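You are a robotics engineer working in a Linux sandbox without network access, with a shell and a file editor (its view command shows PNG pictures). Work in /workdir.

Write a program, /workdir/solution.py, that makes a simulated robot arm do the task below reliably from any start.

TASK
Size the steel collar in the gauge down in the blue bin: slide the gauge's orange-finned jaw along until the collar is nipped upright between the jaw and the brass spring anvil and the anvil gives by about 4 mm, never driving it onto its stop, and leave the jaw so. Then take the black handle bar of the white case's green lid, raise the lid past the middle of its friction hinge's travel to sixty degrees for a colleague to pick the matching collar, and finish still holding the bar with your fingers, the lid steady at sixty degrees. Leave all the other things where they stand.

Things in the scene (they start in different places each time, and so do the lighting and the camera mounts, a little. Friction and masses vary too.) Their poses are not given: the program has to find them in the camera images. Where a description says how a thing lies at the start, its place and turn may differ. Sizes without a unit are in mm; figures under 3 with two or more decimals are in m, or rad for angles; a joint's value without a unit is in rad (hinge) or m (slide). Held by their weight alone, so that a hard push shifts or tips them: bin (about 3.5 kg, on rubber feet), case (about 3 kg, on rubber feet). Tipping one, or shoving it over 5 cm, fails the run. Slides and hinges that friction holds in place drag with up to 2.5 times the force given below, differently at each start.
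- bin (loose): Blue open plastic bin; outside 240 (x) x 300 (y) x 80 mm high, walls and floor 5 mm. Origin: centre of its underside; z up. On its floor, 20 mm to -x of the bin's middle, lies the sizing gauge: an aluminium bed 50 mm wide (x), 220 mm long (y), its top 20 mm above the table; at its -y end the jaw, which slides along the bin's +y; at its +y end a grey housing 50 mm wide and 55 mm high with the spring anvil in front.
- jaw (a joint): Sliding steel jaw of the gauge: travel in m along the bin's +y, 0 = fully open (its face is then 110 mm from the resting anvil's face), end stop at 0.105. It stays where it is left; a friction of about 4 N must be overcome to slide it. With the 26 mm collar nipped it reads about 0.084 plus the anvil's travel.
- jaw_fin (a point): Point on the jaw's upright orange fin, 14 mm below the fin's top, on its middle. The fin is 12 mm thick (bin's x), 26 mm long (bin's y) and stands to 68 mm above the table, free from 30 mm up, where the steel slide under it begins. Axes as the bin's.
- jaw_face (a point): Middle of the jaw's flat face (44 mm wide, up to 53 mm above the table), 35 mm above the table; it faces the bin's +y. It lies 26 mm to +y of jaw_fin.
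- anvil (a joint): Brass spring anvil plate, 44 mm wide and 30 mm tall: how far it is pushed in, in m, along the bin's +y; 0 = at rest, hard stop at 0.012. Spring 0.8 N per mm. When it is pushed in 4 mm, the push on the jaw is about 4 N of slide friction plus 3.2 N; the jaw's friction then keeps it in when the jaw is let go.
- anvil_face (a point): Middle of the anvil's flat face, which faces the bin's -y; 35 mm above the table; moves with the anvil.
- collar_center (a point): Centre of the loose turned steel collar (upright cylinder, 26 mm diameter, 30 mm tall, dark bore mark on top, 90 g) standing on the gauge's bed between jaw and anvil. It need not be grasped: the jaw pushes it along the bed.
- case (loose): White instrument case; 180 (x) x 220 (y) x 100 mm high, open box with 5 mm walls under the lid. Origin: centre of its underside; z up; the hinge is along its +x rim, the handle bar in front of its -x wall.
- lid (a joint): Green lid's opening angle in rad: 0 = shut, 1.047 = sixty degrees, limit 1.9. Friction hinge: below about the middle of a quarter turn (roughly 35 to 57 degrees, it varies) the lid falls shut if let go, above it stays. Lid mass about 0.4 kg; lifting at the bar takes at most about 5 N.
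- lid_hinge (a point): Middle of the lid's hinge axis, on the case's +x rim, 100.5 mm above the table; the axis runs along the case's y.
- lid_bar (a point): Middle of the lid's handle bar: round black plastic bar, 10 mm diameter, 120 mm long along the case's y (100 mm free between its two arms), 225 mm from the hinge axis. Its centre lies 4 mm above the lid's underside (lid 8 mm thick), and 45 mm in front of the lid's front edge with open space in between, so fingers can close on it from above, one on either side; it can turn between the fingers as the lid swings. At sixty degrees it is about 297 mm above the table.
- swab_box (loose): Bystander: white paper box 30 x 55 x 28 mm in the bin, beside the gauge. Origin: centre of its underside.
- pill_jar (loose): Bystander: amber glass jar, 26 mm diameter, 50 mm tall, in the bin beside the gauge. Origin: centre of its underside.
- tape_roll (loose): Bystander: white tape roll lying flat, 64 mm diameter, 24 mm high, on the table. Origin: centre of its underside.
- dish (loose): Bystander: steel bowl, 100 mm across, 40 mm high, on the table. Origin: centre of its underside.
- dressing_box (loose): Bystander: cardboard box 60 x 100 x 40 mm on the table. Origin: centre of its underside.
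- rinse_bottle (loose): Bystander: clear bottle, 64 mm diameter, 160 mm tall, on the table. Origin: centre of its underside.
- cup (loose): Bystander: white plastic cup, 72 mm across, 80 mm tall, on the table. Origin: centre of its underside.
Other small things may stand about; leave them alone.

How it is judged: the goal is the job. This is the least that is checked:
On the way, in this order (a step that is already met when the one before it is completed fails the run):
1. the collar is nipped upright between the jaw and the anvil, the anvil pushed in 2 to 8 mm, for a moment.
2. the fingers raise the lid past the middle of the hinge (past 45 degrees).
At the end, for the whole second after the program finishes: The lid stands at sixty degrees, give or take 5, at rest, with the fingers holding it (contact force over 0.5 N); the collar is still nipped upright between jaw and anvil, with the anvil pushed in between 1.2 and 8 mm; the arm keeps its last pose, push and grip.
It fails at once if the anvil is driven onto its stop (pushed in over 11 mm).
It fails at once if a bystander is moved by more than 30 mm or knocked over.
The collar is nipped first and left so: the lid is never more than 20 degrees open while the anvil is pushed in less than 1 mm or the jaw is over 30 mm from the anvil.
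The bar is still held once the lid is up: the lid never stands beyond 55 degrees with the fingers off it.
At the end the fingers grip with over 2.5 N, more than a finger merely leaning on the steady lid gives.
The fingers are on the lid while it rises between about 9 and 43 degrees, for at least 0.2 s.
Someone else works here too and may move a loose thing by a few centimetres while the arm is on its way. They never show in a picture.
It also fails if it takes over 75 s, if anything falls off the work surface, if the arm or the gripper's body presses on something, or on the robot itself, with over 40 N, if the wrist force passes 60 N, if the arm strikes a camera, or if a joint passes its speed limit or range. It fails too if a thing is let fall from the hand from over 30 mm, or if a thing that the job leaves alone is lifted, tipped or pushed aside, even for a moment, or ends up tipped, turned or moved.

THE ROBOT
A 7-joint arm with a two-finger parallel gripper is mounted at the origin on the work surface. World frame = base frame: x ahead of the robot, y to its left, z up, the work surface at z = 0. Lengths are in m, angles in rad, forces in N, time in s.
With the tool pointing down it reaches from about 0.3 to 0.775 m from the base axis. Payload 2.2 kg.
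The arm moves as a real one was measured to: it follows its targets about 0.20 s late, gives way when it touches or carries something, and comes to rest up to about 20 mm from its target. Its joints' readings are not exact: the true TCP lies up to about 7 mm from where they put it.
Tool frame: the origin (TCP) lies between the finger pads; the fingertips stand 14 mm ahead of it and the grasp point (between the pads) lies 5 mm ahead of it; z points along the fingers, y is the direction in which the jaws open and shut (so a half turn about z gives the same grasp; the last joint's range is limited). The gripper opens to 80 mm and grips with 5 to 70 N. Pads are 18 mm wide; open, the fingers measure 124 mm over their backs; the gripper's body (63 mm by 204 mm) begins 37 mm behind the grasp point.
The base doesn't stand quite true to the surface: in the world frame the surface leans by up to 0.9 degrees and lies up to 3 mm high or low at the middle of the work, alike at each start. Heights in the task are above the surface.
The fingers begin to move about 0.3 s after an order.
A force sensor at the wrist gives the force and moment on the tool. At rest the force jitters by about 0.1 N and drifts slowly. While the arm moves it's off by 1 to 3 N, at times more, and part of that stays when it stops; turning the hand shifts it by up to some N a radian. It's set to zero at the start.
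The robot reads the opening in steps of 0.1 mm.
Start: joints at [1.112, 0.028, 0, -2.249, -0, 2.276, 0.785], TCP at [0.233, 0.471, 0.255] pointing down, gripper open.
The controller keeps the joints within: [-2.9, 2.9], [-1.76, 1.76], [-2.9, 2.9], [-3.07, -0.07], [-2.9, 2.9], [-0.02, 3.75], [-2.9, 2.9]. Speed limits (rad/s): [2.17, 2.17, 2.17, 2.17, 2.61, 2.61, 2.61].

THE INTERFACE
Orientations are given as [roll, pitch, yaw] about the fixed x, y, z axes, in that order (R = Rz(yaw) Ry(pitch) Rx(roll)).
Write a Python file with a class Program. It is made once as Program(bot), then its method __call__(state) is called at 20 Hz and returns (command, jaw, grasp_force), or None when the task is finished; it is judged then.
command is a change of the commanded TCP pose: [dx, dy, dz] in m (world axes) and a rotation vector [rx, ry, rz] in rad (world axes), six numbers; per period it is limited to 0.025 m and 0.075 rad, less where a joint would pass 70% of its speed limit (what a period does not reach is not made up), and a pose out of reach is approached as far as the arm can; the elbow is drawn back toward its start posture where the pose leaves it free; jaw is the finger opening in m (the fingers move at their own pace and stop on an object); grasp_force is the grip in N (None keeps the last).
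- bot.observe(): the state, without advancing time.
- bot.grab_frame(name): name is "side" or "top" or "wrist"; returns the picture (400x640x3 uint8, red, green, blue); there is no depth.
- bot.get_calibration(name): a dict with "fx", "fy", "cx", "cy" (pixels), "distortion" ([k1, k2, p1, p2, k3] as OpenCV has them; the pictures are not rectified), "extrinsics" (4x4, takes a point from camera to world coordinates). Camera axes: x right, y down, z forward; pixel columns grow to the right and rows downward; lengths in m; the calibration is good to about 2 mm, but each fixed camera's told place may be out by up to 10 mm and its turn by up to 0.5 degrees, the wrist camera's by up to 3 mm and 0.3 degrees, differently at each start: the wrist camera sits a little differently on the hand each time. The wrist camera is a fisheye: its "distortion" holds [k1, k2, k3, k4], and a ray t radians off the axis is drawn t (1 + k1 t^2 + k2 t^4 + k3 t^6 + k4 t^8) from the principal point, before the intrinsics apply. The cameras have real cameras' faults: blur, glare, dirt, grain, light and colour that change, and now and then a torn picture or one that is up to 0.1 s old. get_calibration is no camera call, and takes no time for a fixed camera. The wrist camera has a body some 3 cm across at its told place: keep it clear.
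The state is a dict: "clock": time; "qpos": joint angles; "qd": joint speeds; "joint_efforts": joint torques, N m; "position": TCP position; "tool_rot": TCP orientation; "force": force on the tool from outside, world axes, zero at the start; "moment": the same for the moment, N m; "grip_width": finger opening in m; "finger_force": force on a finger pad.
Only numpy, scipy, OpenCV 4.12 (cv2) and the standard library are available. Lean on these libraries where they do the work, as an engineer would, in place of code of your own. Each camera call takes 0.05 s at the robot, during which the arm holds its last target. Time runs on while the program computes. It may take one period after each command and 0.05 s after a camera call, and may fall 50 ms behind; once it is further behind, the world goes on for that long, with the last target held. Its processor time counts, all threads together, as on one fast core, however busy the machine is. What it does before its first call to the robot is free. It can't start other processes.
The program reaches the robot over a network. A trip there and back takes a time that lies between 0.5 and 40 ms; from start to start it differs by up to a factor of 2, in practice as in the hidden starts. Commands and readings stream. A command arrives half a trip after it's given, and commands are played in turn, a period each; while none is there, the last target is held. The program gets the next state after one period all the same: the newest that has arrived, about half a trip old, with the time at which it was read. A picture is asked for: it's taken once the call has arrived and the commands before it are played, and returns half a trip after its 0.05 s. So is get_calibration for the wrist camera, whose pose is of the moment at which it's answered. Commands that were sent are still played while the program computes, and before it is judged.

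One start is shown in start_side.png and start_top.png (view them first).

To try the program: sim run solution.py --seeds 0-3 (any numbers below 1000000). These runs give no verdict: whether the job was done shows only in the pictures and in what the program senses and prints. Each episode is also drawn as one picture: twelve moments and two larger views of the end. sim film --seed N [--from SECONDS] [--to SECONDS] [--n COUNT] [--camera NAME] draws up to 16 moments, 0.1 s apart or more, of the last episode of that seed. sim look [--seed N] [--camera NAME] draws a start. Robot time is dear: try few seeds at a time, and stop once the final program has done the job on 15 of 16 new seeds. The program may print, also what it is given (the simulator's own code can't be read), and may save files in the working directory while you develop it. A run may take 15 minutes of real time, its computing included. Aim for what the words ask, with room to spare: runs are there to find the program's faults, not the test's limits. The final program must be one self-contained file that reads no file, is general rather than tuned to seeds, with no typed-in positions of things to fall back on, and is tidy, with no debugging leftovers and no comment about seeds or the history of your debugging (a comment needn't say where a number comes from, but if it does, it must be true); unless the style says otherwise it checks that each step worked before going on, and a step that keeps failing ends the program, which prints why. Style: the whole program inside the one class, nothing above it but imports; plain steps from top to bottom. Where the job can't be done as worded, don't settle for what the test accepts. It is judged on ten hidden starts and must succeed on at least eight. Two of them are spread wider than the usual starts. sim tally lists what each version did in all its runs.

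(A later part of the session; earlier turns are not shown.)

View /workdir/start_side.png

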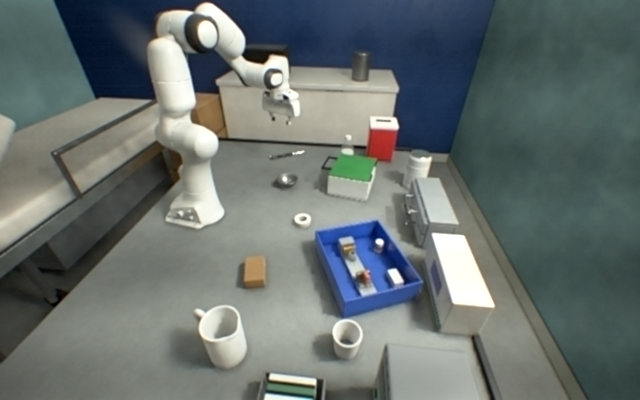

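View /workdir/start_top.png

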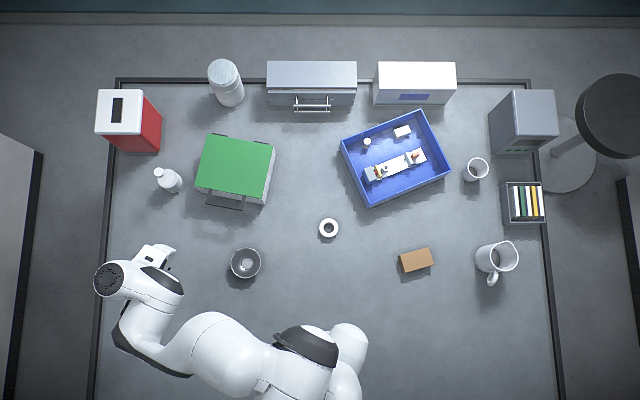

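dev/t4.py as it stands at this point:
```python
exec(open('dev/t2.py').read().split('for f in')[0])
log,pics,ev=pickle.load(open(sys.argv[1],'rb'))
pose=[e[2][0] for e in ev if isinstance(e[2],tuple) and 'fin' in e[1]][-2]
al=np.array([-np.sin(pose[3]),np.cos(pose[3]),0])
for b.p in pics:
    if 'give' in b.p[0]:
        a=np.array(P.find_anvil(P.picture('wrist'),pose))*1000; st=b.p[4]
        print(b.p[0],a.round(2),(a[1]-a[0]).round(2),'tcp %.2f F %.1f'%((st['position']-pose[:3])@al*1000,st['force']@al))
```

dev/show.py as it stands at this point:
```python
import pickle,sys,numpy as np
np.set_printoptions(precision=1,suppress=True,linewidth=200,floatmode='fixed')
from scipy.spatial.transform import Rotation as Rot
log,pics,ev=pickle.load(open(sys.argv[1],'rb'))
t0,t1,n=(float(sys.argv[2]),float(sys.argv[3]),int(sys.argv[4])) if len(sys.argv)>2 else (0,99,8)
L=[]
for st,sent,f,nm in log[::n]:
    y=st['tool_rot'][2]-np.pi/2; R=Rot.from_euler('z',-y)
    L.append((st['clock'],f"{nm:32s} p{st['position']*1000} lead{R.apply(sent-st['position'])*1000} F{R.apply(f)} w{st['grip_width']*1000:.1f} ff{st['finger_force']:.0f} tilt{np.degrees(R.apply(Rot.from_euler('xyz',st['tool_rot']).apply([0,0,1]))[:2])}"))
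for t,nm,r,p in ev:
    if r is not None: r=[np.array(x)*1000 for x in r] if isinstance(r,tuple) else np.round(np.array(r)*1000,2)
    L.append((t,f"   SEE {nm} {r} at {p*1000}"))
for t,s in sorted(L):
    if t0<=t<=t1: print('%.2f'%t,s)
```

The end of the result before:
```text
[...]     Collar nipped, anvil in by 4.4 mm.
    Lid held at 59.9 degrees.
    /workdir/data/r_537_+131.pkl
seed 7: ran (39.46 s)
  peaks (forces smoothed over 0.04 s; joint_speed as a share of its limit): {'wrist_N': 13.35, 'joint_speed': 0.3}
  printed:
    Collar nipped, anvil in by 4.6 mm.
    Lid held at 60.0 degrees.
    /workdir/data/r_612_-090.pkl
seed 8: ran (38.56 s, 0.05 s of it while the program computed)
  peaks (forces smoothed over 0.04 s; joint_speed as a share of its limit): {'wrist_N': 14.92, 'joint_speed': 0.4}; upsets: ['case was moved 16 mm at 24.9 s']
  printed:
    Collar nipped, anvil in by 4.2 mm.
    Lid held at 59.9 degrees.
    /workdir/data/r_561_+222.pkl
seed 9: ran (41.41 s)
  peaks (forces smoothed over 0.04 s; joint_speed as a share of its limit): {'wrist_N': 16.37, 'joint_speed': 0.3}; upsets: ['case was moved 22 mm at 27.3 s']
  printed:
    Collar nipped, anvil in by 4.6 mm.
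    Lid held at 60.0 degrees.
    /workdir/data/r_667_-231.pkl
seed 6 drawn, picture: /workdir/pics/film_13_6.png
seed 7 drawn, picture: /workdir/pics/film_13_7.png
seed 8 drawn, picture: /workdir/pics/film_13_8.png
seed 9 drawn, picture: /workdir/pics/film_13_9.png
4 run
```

```bash
cd /workdir; python3 dev/ang.py data/r_*.pkl; for f in data/r_*.pkl; do echo $f; python3 dev/t4.py $f | sed -n '1p;$p';python3 dev/t4.py $f | tail -4 | head -1; python3 - $f <<'E'
import pickle,sys,numpy as np
log,pics,ev=pickle.load(open(sys.argv[1],'rb'))
d={}
for st,s,f,n in log: d[n]=max(d.get(n,0),round(float(np.linalg.norm(f)),1))
print({k:v for k,v in d.items() if v>5}); q=np.array([l[0]['qpos'] for l in log]); print(q.min(0).round(2),q.max(0).round(2), 'max reach',max(np.hypot(*l[0]['position'][:2]) for l in log).round(3))
E
done; python3 dev/show.py data/r_667_-231.pkl 0 99 10 | grep -v give | cut -c1-160
```

View /workdir/pics/film_13_9.png

```text
data/r_515_-172.pkl angle 58.8 [ 3.4 -0.7  1.5] med px 0.65 finger force 25
data/r_537_+131.pkl angle 59.7 [-1.5 -2.7 -0.9] med px 0.89 finger force 25
data/r_561_+222.pkl angle 59.3 [ 0.3 -1.9  0.6] med px 1.28 finger force 25
data/r_612_-090.pkl angle 58.7 [ 2.5 -2.1  0.8] med px 0.64 finger force 25
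data/r_667_-231.pkl angle 58.9 [ 2.  -3.1  0.8] med px 0.50 finger force 25
data/r_515_-172.pkl
14.5 see_give [72.4 91.4] 19.0 tcp 8.05 F -5.1
41.2 see_give [75.8 92.2] 16.4 tcp 19.88 F -0.1
36.1 see_give [75.8 92. ] 16.2 tcp 19.88 F -0.2
{'grip/close_fingers/wait': 11.3, 'nip_collar/nip_collar': 9.4, 'nip_collar/nip_collar/wait': 5.4, 'nip_collar/nip_collar/press_anvil': 8.0, 'nip_collar/nip_collar/press_anvil/wait': 8.2, 'nip_collar/nip_collar/release_jaw': 8.3, 'raise_lid': 7.2, 'raise_lid/wait': 6.0}
[-0.39 -0.37 -0.59 -2.65 -0.19  2.11 -1.24] [ 1.11  0.46  0.27 -1.94  0.16  2.73  0.79] max reach 0.595
data/r_537_+131.pkl
13.4 see_give [71.6 91.6] 20.0 tcp 8.41 F -9.1
19.6 see_give [75.4 90.8] 15.4 tcp 23.68 F 0.1
17.4 see_give [75.6 91.4] 15.8 tcp 17.61 F -12.1
{'grip/close_fingers/wait': 13.8, 'nip_collar': 11.3, 'nip_collar/wait': 9.4, 'nip_collar/press_anvil': 12.3, 'nip_collar/press_anvil/wait': 12.2, 'nip_collar/release_jaw': 12.1, 'raise_lid': 11.8}
[-0.46 -0.08 -0.35 -2.47 -0.02  2.1  -1.02] [ 1.11  0.45  0.01 -1.95  0.11  2.7   0.79] max reach 0.591
data/r_561_+222.pkl
12.7 see_give [70.8 90. ] 19.2 tcp 7.38 F -8.2
19.2 see_give [74.2 90. ] 15.8 tcp 23.27 F -0.2
17.0 see_give [75.  90.6] 15.6 tcp 17.53 F -11.2
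{'grip/close_fingers/wait': 14.2, 'nip_collar': 11.5, 'nip_collar/wait': 8.6, 'nip_collar/press_anvil': 11.2, 'nip_collar/press_anvil/wait': 11.4, 'nip_collar/release_jaw': 11.3, 'raise_lid': 7.7, 'raise_lid/wait': 5.7, '': 5.5}
[-0.43 -0.02 -0.3  -2.51 -0.    2.1  -1.03] [ 1.11  0.55  0.01 -1.99  0.08  2.7   0.79] max reach 0.598
data/r_612_-090.pkl
14.1 see_give [72.2 91.8] 19.6 tcp 8.53 F -8.4
21.6 see_give [76.  91.4] 15.4 tcp 24.98 F 0.0
19.3 see_give [76.6 91.8] 15.2 tcp 20.17 F -12.0
{'grip/close_fingers/wait': 13.0, 'nip_collar': 10.7, 'nip_collar/wait': 8.7, 'nip_collar/press_anvil': 11.4, 'nip_collar/press_anvil/wait': 11.9, 'nip_collar/release_jaw': 11.9, 'raise_lid': 10.9}
[-0.21 -0.17 -0.46 -2.51 -0.07  2.14 -0.96] [ 1.11  0.58  0.2  -1.99  0.13  2.71  0.79] max reach 0.61
data/r_667_-231.pkl
15.1 see_give [72.  92.4] 20.4 tcp 8.93 F -7.4
21.6 see_give [76.  91.4] 15.4 tcp 23.89 F 0.1
19.3 see_give [76.6 92.2] 15.6 tcp 18.53 F -11.0
{'grip/close_fingers/wait': 15.4, 'nip_collar': 13.9, 'nip_collar/wait': 7.8, 'nip_collar/press_anvil': 10.7, 'nip_collar/press_anvil/wait': 11.1, 'nip_collar/release_jaw': 11.0, 'raise_lid': 12.1}
[-0.42 -0.2  -0.49 -2.51 -0.08  2.07 -1.11] [ 1.11  0.81  0.22 -1.56  0.16  2.68  0.79] max reach 0.7
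0.00    SEE 0.0 see_from_above [ 667.5 -231.2   -0.0 -169.6] at [231.5 468.6 251.4]
0.00    SEE 0.0 see_from_above [588.5 242.0  -0.0 -30.8] at [231.5 468.6 251.4]
0.00 move                             p[231.5 468.6 251.4] lead[ 0.3 -0.2  0.0] F[0.0 0.0 0.0] w80.5 ff0 tilt[ 0.0 -0.4]
0.61 move                             p[237.6 461.3 247.7] lead[ 25.0 -18.1   4.1] F[-0.7  0.5  0.5] w64.7 ff0 tilt[ 0.0 -0.9]
1.11 move                             p[277.6 402.2 247.3] lead[ 40.5 -34.7   5.5] F[-0.4  0.3 -0.3] w38.1 ff0 tilt[-0.4 -1.7]
1.61 move                             p[337.2 301.0 249.7] lead[ 48.4 -43.1   4.5] F[ 0.5 -1.0  0.1] w37.9 ff0 tilt[-0.8 -1.6]
2.11 move                             p[404.7 176.7 251.8] lead[ 53.5 -45.2   3.8] F[ 0.2  2.0 -1.2] w37.9 ff0 tilt[-1.1 -0.8]
2.61 move                             p[467.9  46.4 258.9] lead[ 60.3 -41.5  -1.7] F[ 0.9  0.4 -0.3] w37.9 ff0 tilt[-0.2  0.3]
3.11 move                             p[537.3 -70.9 259.8] lead[ 52.7 -39.6  -1.2] F[-1.2 -0.1 -0.4] w37.9 ff0 tilt[0.8 0.4]
3.61 move                             p[ 593.6 -167.4  260.5] lead[ 38.9 -27.9  -1.0] F[-0.7 -0.2  0.1] w37.9 ff0 tilt[ 0.5 -0.3]
4.11 move                             p[ 630.4 -224.3  258.2] lead[17.6 -9.9  1.7] F[ 0.4 -0.3 -1.5] w37.9 ff0 tilt[ 0.1 -0.6]
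4.61 move/wait                        p[ 642.6 -232.1  256.5] lead[ 4.4 -4.8  3.5] F[-0.0  0.0  0.1] w37.9 ff0 tilt[0.2 0.5]
4.71    SEE 4.7 see_fin_grip [array([ 661.5, -243.2,    2.4, -185.1]), array([ 630.0, -303.0,   66.4])] at [ 643.1 -231.9  256.5]
4.71    SEE 4.7 see_gauge [ 661.6 -243.0    2.3 -184.4   73.6] at [ 643.1 -231.9  256.5]
4.71    SEE 4.7 see_gauge [ 661.6 -243.1    2.4 -183.6   73.6] at [ 643.1 -231.9  256.5]
4.71    SEE 4.7 see_gauge [ 661.8 -242.9    2.4 -182.7   73.6] at [ 643.1 -231.9  256.5]
5.33 grip/move                        p[ 640.9 -236.6  247.2] lead[  4.0 -21.3 -35.2] F[ 0.5 -0.3 -0.1] w37.9 ff0 tilt[-0.4  0.9]
5.83 grip/move                        p[ 631.7 -275.1  162.4] lead[  4.1 -20.2 -37.1] F[ 0.1 -0.2 -0.9] w37.9 ff0 tilt[-1.1  0.6]
6.33 grip/move                        p[ 622.2 -296.4  105.2] lead[ 9.0 -4.9  3.2] F[-0.4 -0.5 -1.0] w37.9 ff0 tilt[-1.3  0.8]
6.83 grip/move                        p[ 626.9 -298.8  109.1] lead[ 9.6 -8.2  0.5] F[-0.2  0.1 -0.3] w37.9 ff0 tilt[-0.5  0.5]
7.23    SEE 7.2 see_fin_grip [array([ 660.9, -243.1,    2.4, -155.9]), array([ 631.8, -299.0,   66.4])] at [ 628.2 -301.9  110.1]
7.39 grip/zero_force/wait             p[ 628.3 -301.9  109.8] lead[ 8.2 -6.0 -0.5] F[-0.2 -0.2 -0.4] w37.9 ff0 tilt[-0.1  0.2]
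7.89 grip/move                        p[ 628.9 -302.2  105.9] lead[  9.5  -5.3 -10.0] F[-0.3  0.3 -0.6] w37.9 ff0 tilt[-0.0  0.2]
8.39 grip/move                        p[ 630.5 -300.4   84.7] lead[  9.8  -5.5 -10.3] F[-0.3  0.0 -0.4] w37.9 ff0 tilt[-0.1 -0.0]
8.89 grip/move                        p[ 632.0 -299.4   67.9] lead[ 8.7 -5.9 -1.7] F[0.9 0.6 0.1] w37.9 ff0 tilt[-0.0 -0.1]
9.34    SEE 9.3 see_fin_grip [array([ 660.9, -243.1,    2.4, -155.9]), array([ 631.8, -299.0,   66.4])] at [ 632.6 -299.7   66.8]
9.45 grip/zero_force/wait             p[ 632.6 -299.7   66.8] lead[ 7.9 -5.7 -0.6] F[-0.1  0.1  0.2] w37.9 ff0 tilt[ 0.0 -0.0]
9.95 grip/close_fingers/wait          p[ 632.7 -299.7   66.8] lead[ 7.9 -5.7 -0.6] F[ 0.0 -0.0  0.1] w31.8 ff0 tilt[ 0.0 -0.0]
10.45 grip/close_fingers/wait          p[ 629.6 -299.5   66.5] lead[11.0 -5.4 -0.4] F[-12.2   3.4   7.5] w15.6 ff6 tilt[-0.8  0.1]
10.95 grip/close_fingers/wait          p[ 627.9 -299.3   66.5] lead[12.7 -5.3 -0.3] F[-11.5   2.6   7.4] w12.0 ff25 tilt[-1.1  0.2]
11.45 nip_collar                       p[ 627.8 -298.9   66.6] lead[ 5.6 10.1  3.9] F[-6.4 -2.2  3.5] w12.0 ff25 tilt[-1.0 -0.0]
11.95 nip_collar                       p[ 627.9 -297.1   66.7] lead[ 3.1 25.7  4.9] F[-1.9 -7.6  0.8] w11.8 ff25 tilt[-0.1 -0.6]
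12.45 nip_collar                       p[ 630.9 -279.6   66.5] lead[ 2.0 25.5  5.4] F[-2.3 -6.9  0.8] w11.8 ff25 tilt[-0.1 -0.6]
12.95 nip_collar                       p[ 633.9 -262.3   66.3] lead[ 1.5 25.5  5.7] F[-1.8 -7.5  0.8] w11.8 ff25 tilt[-0.0 -0.6]
13.45 nip_collar                       p[ 636.7 -246.5   66.1] lead[ 1.1 22.5  5.9] F[-1.1 -7.3 -0.1] w11.8 ff25 tilt[ 0.0 -0.6]
13.95 nip_collar                       p[ 638.2 -238.0   66.0] lead[ 0.9 19.7  6.0] F[-0.8 -7.6  0.3] w11.8 ff25 tilt[ 0.0 -0.6]
14.45 nip_collar                       p[ 638.9 -233.9   66.0] lead[ 0.9 19.6  6.0] F[-0.4 -7.9  0.1] w11.8 ff25 tilt[ 0.0 -0.6]
14.95 nip_collar/wait                  p[ 639.5 -230.7   66.0] lead[ 0.8 17.5  6.0] F[-0.6 -7.4  0.1] w11.8 ff25 tilt[ 0.0 -0.6]
15.84 nip_collar/press_anvil           p[ 639.9 -228.3   65.9] lead[ 0.8 19.5  6.1] F[-0.6 -7.4  0.2] w11.8 ff25 tilt[ 0.0 -0.6]
16.62 nip_collar/press_anvil           p[ 640.5 -224.8   65.9] lead[ 0.7 21.0  6.1] F[-0.8 -8.6 -0.2] w11.8 ff25 tilt[ 0.1 -0.7]
17.41 nip_collar/press_anvil           p[ 640.8 -223.1   65.9] lead[ 0.6 22.7  6.1] F[-0.5 -9.9 -0.1] w11.8 ff25 tilt[ 0.1 -0.8]
18.19 nip_collar/press_anvil           p[ 641.0 -222.1   65.9] lead[ 0.5 24.1  6.1] F[ -0.9 -10.2   0.2] w11.8 ff25 tilt[ 0.1 -0.8]
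18.98 nip_collar/press_anvil/wait      p[ 641.1 -221.4   65.9] lead[ 0.5 25.1  6.1] F[ -0.7 -10.7   0.0] w11.8 ff25 tilt[ 0.1 -0.8]
19.70 nip_collar/release_jaw           p[ 641.1 -221.2   65.9] lead[ 0.6 18.7  6.1] F[ -0.4 -10.9  -0.1] w11.8 ff25 tilt[ 0.2 -0.9]
20.20 nip_collar/release_jaw           p[ 641.0 -221.5   65.9] lead[0.8 8.5 6.1] F[ 0.4 -6.4 -0.7] w11.8 ff25 tilt[ 0.1 -0.9]
20.70 nip_collar/release_jaw           p[ 641.0 -221.7   65.9] lead[0.9 4.6 6.1] F[ 0.8 -4.1 -1.0] w11.8 ff25 tilt[ 0.1 -0.9]
21.20 nip_collar/release_jaw/open_fingers/wait p[ 641.6 -220.0   65.9] lead[0.6 2.6 6.0] F[ 0.2  0.0 -0.5] w18.1 ff0 tilt[ 0.2 -0.8]
21.87 move                             p[ 642.9 -216.1   65.9] lead[-0.0 -1.5 12.9] F[-0.1  0.3 -0.0] w37.9 ff0 tilt[ 0.2 -0.5]
22.37 move                             p[ 649.2 -218.1  104.6] lead[-6.6 -0.6 52.5] F[0.6 0.6 0.4] w37.9 ff0 tilt[ 1.3 -0.7]
22.87 move                             p[ 646.6 -216.6  190.9] lead[-3.8 -1.6 15.2] F[-0.2 -0.0  0.1] w37.9 ff0 tilt[ 1.2 -0.6]
23.37 move                             p[ 644.9 -215.9  202.1] lead[-2.3 -1.5  4.1] F[ 0.1  0.2 -0.2] w37.9 ff0 tilt[ 1.1 -0.5]
23.87 move                             p[ 642.7 -197.8  200.6] lead[-23.9  38.7  13.5] F[ 1.0 -1.2 -0.8] w37.9 ff0 tilt[0.5 0.0]
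24.37 move                             p[618.3 -90.4 215.8] lead[-36.8  56.4  14.7] F[ 0.3 -0.7 -1.8] w37.9 ff0 tilt[-0.5  0.9]
24.87 move                             p[573.7  53.6 235.5] lead[-30.8  54.9  13.3] F[ 0.6  2.3 -1.7] w37.9 ff0 tilt[-0.8  0.8]
25.37 move                             p[532.6 181.6 252.3] lead[-17.9  34.3  10.3] F[-0.0 -0.0  0.8] w37.9 ff0 tilt[0.1 0.8]
25.87 move                             p[507.9 244.0 258.0] lead[ 0.4 -0.9  8.1] F[-0.7  0.4 -0.3] w37.9 ff0 tilt[0.5 0.7]
26.27    SEE 26.3 see_bar_grip [array([586.6, 235.5,   0.6, -29.5]), array([451.7, 239.4, 108.1])] at [508.1 244.3 258.4]
26.43 grip/move                        p[508.2 244.2 258.3] lead[-3.1 -1.6  1.7] F[ 0.0  0.1 -0.0] w37.9 ff0 tilt[0.5 0.5]
26.93 grip/move                        p[489.4 242.7 229.4] lead[-19.5  -3.5 -37.6] F[0.7 0.0 1.2] w37.9 ff0 tilt[-0.4 -0.1]
27.43 grip/move                        p[452.8 239.0 161.3] lead[-1.3 -1.1 -5.1] F[ 0.1 -0.8 -1.2] w37.9 ff0 tilt[-0.7 -0.2]
27.93 grip/move                        p[450.8 238.2 155.8] lead[ 1.7  0.6 -3.6] F[-0.2 -0.2 -0.1] w37.9 ff0 tilt[-0.3 -0.1]
28.43 grip/move/wait                   p[451.1 238.9 151.8] lead[ 1.8  0.5 -2.1] F[-0.0  0.1  0.3] w37.9 ff0 tilt[ 0.0 -0.1]
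28.48    SEE 28.5 see_bar_grip [array([566.3, 226.7,   0.6, -23.8]), array([431.4, 229.9, 108.1])] at [451.1 238.9 151.5]
28.98 grip/move                        p[443.6 235.6 144.5] lead[-11.3  -6.1   5.8] F[ 0.1 -0.3 -0.9] w37.9 ff0 tilt[-0.2 -0.3]
29.48 grip/move/wait                   p[432.9 230.0 148.5] lead[-4.1 -1.7  6.0] F[-0.1 -0.4  0.0] w37.9 ff0 tilt[ 0.2 -0.4]
29.68    SEE 29.7 see_bar_grip [array([566.4, 226.8,   0.6, -23.3]), array([431.4, 229.9, 108.1])] at [431.8 229.2 150.2]
30.04 grip/move                        p[431.4 228.9 150.1] lead[-2.6 -0.2  2.1] F[ 0.1  0.2 -0.1] w37.9 ff0 tilt[ 0.3 -0.5]
30.54 grip/move                        p[428.4 228.3 145.6] lead[  1.5   1.7 -14.4] F[ 0.2 -0.6 -0.4] w37.9 ff0 tilt[ 0.4 -0.1]
31.04 grip/move                        p[427.2 228.2 119.5] lead[  6.4   3.4 -11.2] F[ 0.6  0.5 -0.7] w37.9 ff0 tilt[0.1 0.0]
31.54 grip/move/wait                   p[429.7 229.1 107.7] lead[ 7.4  4.1 -1.5] F[-0.2 -0.3 -0.0] w37.9 ff0 tilt[-0.0  0.1]
31.79    SEE 31.8 see_bar_grip [array([565.9, 227.3,   0.6, -22.9]), array([430.9, 230.4, 108.1])] at [431.4 229.9 108.2]
32.10 grip/close_fingers/wait          p[431.4 230.0 108.1] lead[ 5.7  3.1 -1.9] F[ 0.0  0.1 -0.2] w37.9 ff0 tilt[0.1 0.1]
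32.60 grip/close_fingers/wait          p[431.4 230.0 108.1] lead[ 5.7  3.1 -1.9] F[-0.5  0.2  0.1] w20.8 ff0 tilt[0.1 0.1]
33.10 grip/close_fingers/wait          p[426.2 230.4 107.7] lead[10.8  2.8 -1.4] F[-8.3 -3.2  8.3] w9.2 ff25 tilt[-0.3 -0.1]
33.60 raise_lid                        p[426.2 230.4 107.6] lead[ 8.8  1.9 -0.0] F[-8.1 -3.6  8.2] w9.2 ff25 tilt[-0.4 -0.1]
34.10 raise_lid                        p[426.3 230.4 107.9] lead[ 5.1 -0.1 19.0] F[-4.1 -1.5 -1.5] w9.2 ff25 tilt[-0.3 -0.0]
34.60 raise_lid                        p[427.4 230.3 124.9] lead[ 9.1 -0.1 33.0] F[-1.8  0.9 -5.2] w9.2 ff25 tilt[-0.3 -0.1]
35.10 raise_lid                        p[433.0 230.1 156.3] lead[13.1  0.0 31.6] F[-3.5  0.9 -4.8] w9.2 ff25 tilt[-0.3 -0.2]
35.60 raise_lid                        p[442.5 229.9 185.8] lead[16.9  0.1 30.7] F[-4.9  0.4 -3.7] w9.2 ff25 tilt[-0.4 -0.4]
36.10 raise_lid                        p[456.0 229.6 214.3] lead[20.3  0.1 28.8] F[-4.0 -0.4 -3.3] w9.2 ff25 tilt[-0.5 -0.5]
36.60 raise_lid                        p[473.6 229.2 241.5] lead[22.9 -0.2 25.6] F[-4.8 -0.7 -3.5] w9.2 ff25 tilt[-0.4 -0.5]
37.10 raise_lid                        p[495.5 228.6 266.9] lead[25.4  0.0 20.2] F[-3.6  0.8 -3.2] w9.2 ff25 tilt[ 0.2 -0.2]
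37.60 raise_lid                        p[518.2 228.1 286.7] lead[23.1  0.1 13.7] F[-4.0 -0.2 -2.5] w9.2 ff25 tilt[ 0.1 -0.2]
38.10 raise_lid                        p[532.2 227.8 296.6] lead[18.0  0.0  8.7] F[-5.0 -0.5 -0.6] w9.2 ff25 tilt[ 0.0 -0.2]
38.60 raise_lid                        p[537.9 227.7 300.1] lead[15.6 -0.0  7.3] F[-4.7 -0.5 -0.3] w9.2 ff25 tilt[-0.0 -0.2]
39.10 raise_lid/wait                   p[540.9 227.6 302.0] lead[14.0 -0.1  6.4] F[-4.6  0.2 -0.1] w9.2 ff25 tilt[ 0.0 -0.2]
39.60 raise_lid/wait                   p[541.2 227.6 302.1] lead[13.7 -0.0  6.2] F[-4.6 -0.0 -0.2] w9.2 ff25 tilt[-0.0 -0.2]
```

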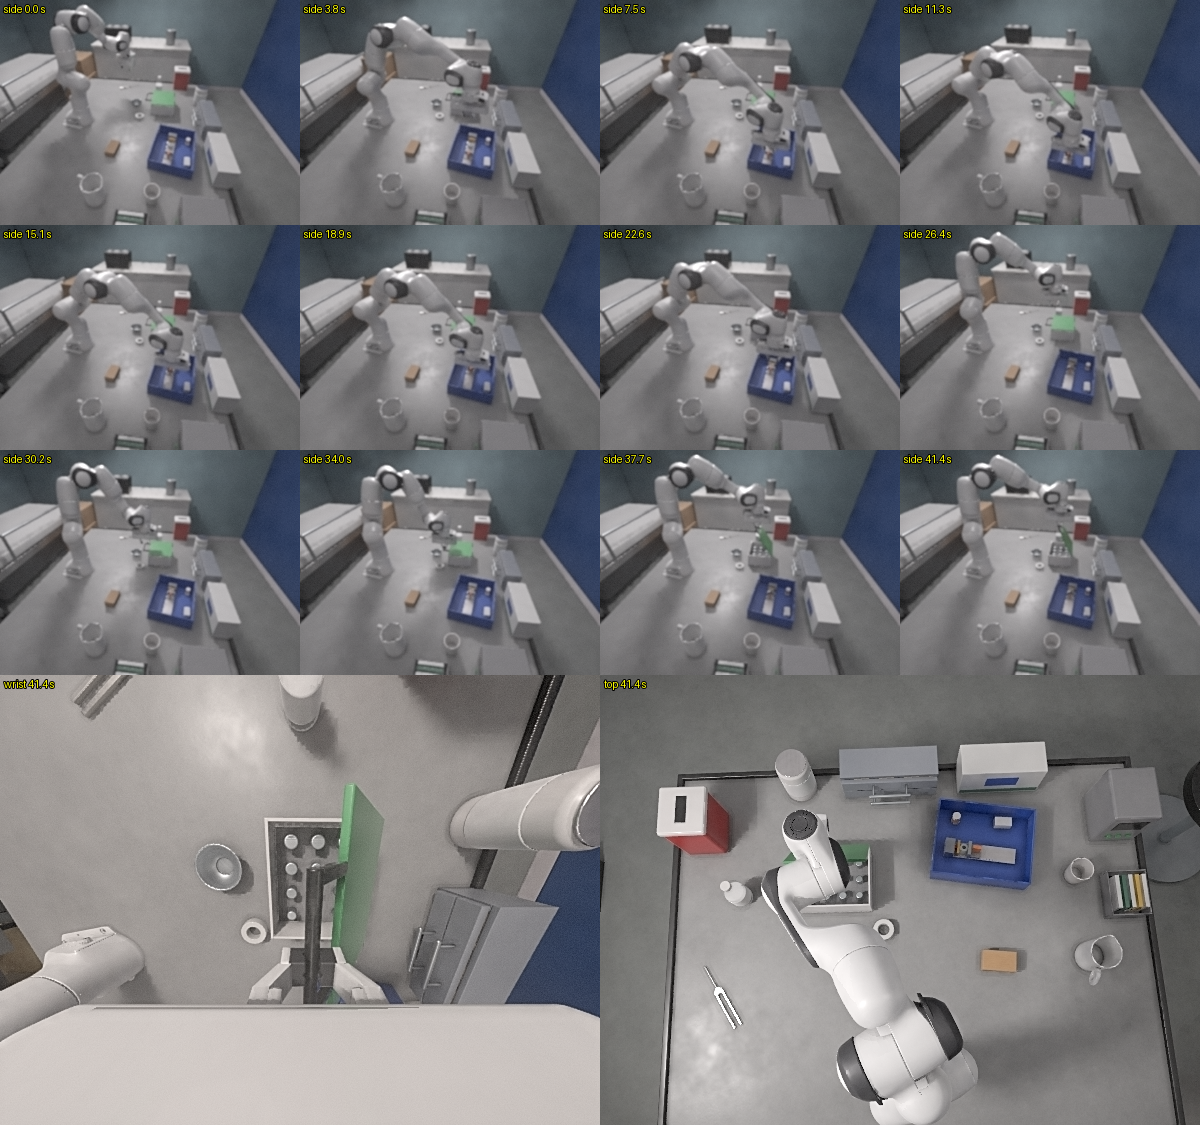

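```bash
cd /workdir; mkdir -p data/tops; for s in $(seq 100 139); do f=$(sim look --seed $s --camera top | awk '{print $2}'); cp $f data/tops/$s.png; done
cat > dev/t6.py <<'E'
exec(open('dev/t2.py').read().split('for f in')[0])
import glob
log,pics,ev=pickle.load(open('data/r_515_-172.pkl','rb'))
for f in sorted(glob.glob('data/tops/*.png')):
    b.p=(0,0,cv2.imread(f)[...,::-1],pics[0][3])
    print(f[-7:],[None if r is None else (r[[0,1,3]]*[1000,1000,57.3]).round().tolist() for r in (P.see_from_above(t) for t in('bin','lid'))])
rng=np.random.default_rng(0)
for f in glob.glob('data/r_*.pkl')+glob.glob('data/old/*.pkl'):
    log,pics,ev=pickle.load(open(f,'rb')); out=[]
    b.p=pics[0]; G={t:P.see_from_above(t) for t in('bin','lid')}
    for b.p in pics:
        P.position=b.p[4]['position']
        for k,t,fn in(('fin','bin',P.see_fin_grip),('bar','lid',P.see_bar_grip)):
            if k in b.p[0]:
                r=fn(G[t]); G[t]=r[0]; e=[]
                if k=='fin' and P.position[2]<.085: continue
                for i in range(12):
                    a=rng.uniform(0,6.3); q=fn(G[t]+[.04*np.cos(a),.04*np.sin(a),0,rng.uniform(-.15,.15)])
                    e.append(np.nan if q is None else np.linalg.norm(q[1]-r[1])*1000)
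                out.append('%s z%d none%d max%.1f'%(k,P.position[2]*1000,np.isnan(e).sum(),np.nanmax(e)))
    print(out)
E
python3 dev/t6.py
```

```text
100.png [[632.0, 266.0, -8.0], [569.0, -121.0, -3.0]]
101.png [[639.0, -159.0, 28.0], [642.0, 259.0, -19.0]]
102.png [None, [570.0, -149.0, 26.0]]
103.png [[664.0, -206.0, -5.0], [576.0, 327.0, -3.0]]
104.png [[540.0, 247.0, 2.0], [588.0, -212.0, 4.0]]
105.png [None, [548.0, -122.0, 14.0]]
106.png [[537.0, -255.0, -6.0], [597.0, 202.0, -8.0]]
107.png [[559.0, 227.0, 5.0], [560.0, -110.0, 8.0]]
108.png [None, [522.0, -282.0, -6.0]]
109.png [[538.0, -258.0, -0.0], [504.0, 262.0, -8.0]]
110.png [None, [565.0, 246.0, 12.0]]
111.png [[502.0, 267.0, 31.0], [594.0, -129.0, 19.0]]
112.png [[568.0, 268.0, -15.0], [577.0, -213.0, 0.0]]
113.png [[567.0, 59.0, 9.0], [510.0, -272.0, -26.0]]
114.png [[610.0, -142.0, 9.0], [526.0, 196.0, 24.0]]
115.png [[516.0, -328.0, -2.0], [613.0, 246.0, 20.0]]
116.png [[478.0, 239.0, 27.0], [578.0, -300.0, -2.0]]
117.png [[523.0, 298.0, -8.0], [536.0, -307.0, 6.0]]
118.png [[536.0, -125.0, -5.0], [563.0, 209.0, 9.0]]
119.png [[552.0, 315.0, -19.0], [540.0, -173.0, 4.0]]
120.png [[586.0, 167.0, -14.0], [533.0, -188.0, -7.0]]
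121.png [None, [515.0, -248.0, -18.0]]
122.png [None, [628.0, -131.0, 5.0]]
123.png [None, [599.0, 162.0, -29.0]]
124.png [[596.0, -70.0, -4.0], [542.0, 305.0, 29.0]]
125.png [None, [603.0, -75.0, 35.0]]
126.png [None, [592.0, -226.0, 22.0]]
127.png [None, [480.0, -206.0, -6.0]]
128.png [[646.0, -124.0, 10.0], [583.0, 280.0, 24.0]]
129.png [[547.0, -234.0, -5.0], [531.0, 224.0, 21.0]]
130.png [[535.0, -262.0, -14.0], [517.0, 95.0, -14.0]]
131.png [[520.0, 229.0, -21.0], [577.0, -183.0, 5.0]]
132.png [[649.0, -203.0, 1.0], [570.0, 157.0, 18.0]]
133.png [[581.0, 227.0, 17.0], [485.0, -228.0, -8.0]]
134.png [[515.0, -216.0, 19.0], [583.0, 192.0, 4.0]]
135.png [[516.0, 117.0, 22.0], [573.0, -210.0, 10.0]]
136.png [[490.0, 317.0, 23.0], [580.0, -303.0, -18.0]]
137.png [None, [535.0, -317.0, -36.0]]
138.png [None, [586.0, -186.0, -14.0]]
139.png [[547.0, 320.0, -26.0], [527.0, -134.0, -3.0]]
['fin z257 none0 max0.0', 'fin z104 none0 max0.1', 'bar z258 none0 max0.0', 'bar z154 none0 max0.0', 'bar z154 none0 max0.0', 'bar z111 none0 max0.0']
['fin z257 none0 max0.2', 'fin z111 none0 max0.2', 'bar z262 none0 max0.0', 'bar z152 none0 max0.0', 'bar z108 none0 max0.0']
['fin z256 none0 max0.0', 'fin z110 none0 max3.2', 'bar z258 none0 max0.0', 'bar z151 none0 max0.0', 'bar z150 none0 max0.0', 'bar z108 none0 max0.0']
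['fin z257 none0 max0.0', 'fin z110 none0 max0.1', 'bar z260 none0 max0.0', 'bar z150 none0 max0.0', 'bar z106 none0 max0.0']
['fin z257 none0 max0.0', 'fin z109 none0 max0.1', 'bar z257 none0 max0.0', 'bar z152 none0 max0.0', 'bar z111 none0 max0.0']
['fin z258 none0 max0.0', 'fin z109 none0 max0.2', 'bar z256 none0 max0.0', 'bar z145 none0 max0.0', 'bar z107 none0 max0.0']
['fin z257 none0 max0.2', 'fin z111 none0 max0.1', 'bar z262 none0 max0.0', 'bar z152 none0 max0.0', 'bar z110 none0 max0.0']
['fin z260 none0 max0.0', 'fin z104 none0 max0.2', 'fin z106 none0 max0.1', 'bar z259 none0 max0.0', 'bar z149 none0 max0.0', 'bar z108 none0 max0.0']
['fin z257 none0 max0.2', 'fin z105 none0 max0.2', 'bar z260 none0 max0.0', 'bar z154 none0 max0.0', 'bar z152 none0 max0.0', 'bar z111 none0 max0.0']
['fin z257 none0 max0.0', 'fin z101 none0 max0.1', 'bar z254 none0 max0.0', 'bar z148 none0 max0.0', 'bar z153 none0 max0.0', 'bar z105 none0 max0.0']
```

```bash
cd /workdir; cat > dev/t7.py <<'E'
exec(open('dev/t2.py').read().split('for f in')[0])
log,pics,ev=pickle.load(open('data/r_515_-172.pkl','rb'))
I=[]
for s in (102,105,108,110,121,122,123,125,126,127,137,138):
    b.p=(0,0,cv2.imread(f'data/tops/{s}.png')[...,::-1],pics[0][3]); v=P.picture('top')
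    im=b.p[2][...,::-1].copy()
    for px in P.patches(v,'bin'):
        print(s,np.round(cv2.minAreaRect(P.on_plane(*P.rays(v,px),.08).astype(np.float32))[1],3))
        for p in px: im[p[1],p[0]]=(0,0,255)
    I.append(im[40:290,100:540])
cv2.imwrite('m.png',np.vstack([np.hstack(I[i:i+4]) for i in range(0,len(I),4)]))
E
python3 dev/t7.py
```

View /workdir/m.png

```text
102 [0.239 0.297]
102 [0.251 2.282]
105 [0.244 0.303]
108 [0.243 0.304]
108 [0.242 0.63 ]
108 [0.165 1.325]
110 [0.244 0.302]
121 [0.239 0.3  ]
123 [0.294 0.24 ]
123 [0.279 2.21 ]
125 [0.241 0.301]
126 [0.24  0.298]
127 [0.239 0.299]
137 [0.298 0.238]
138 [0.242 0.3  ]
```

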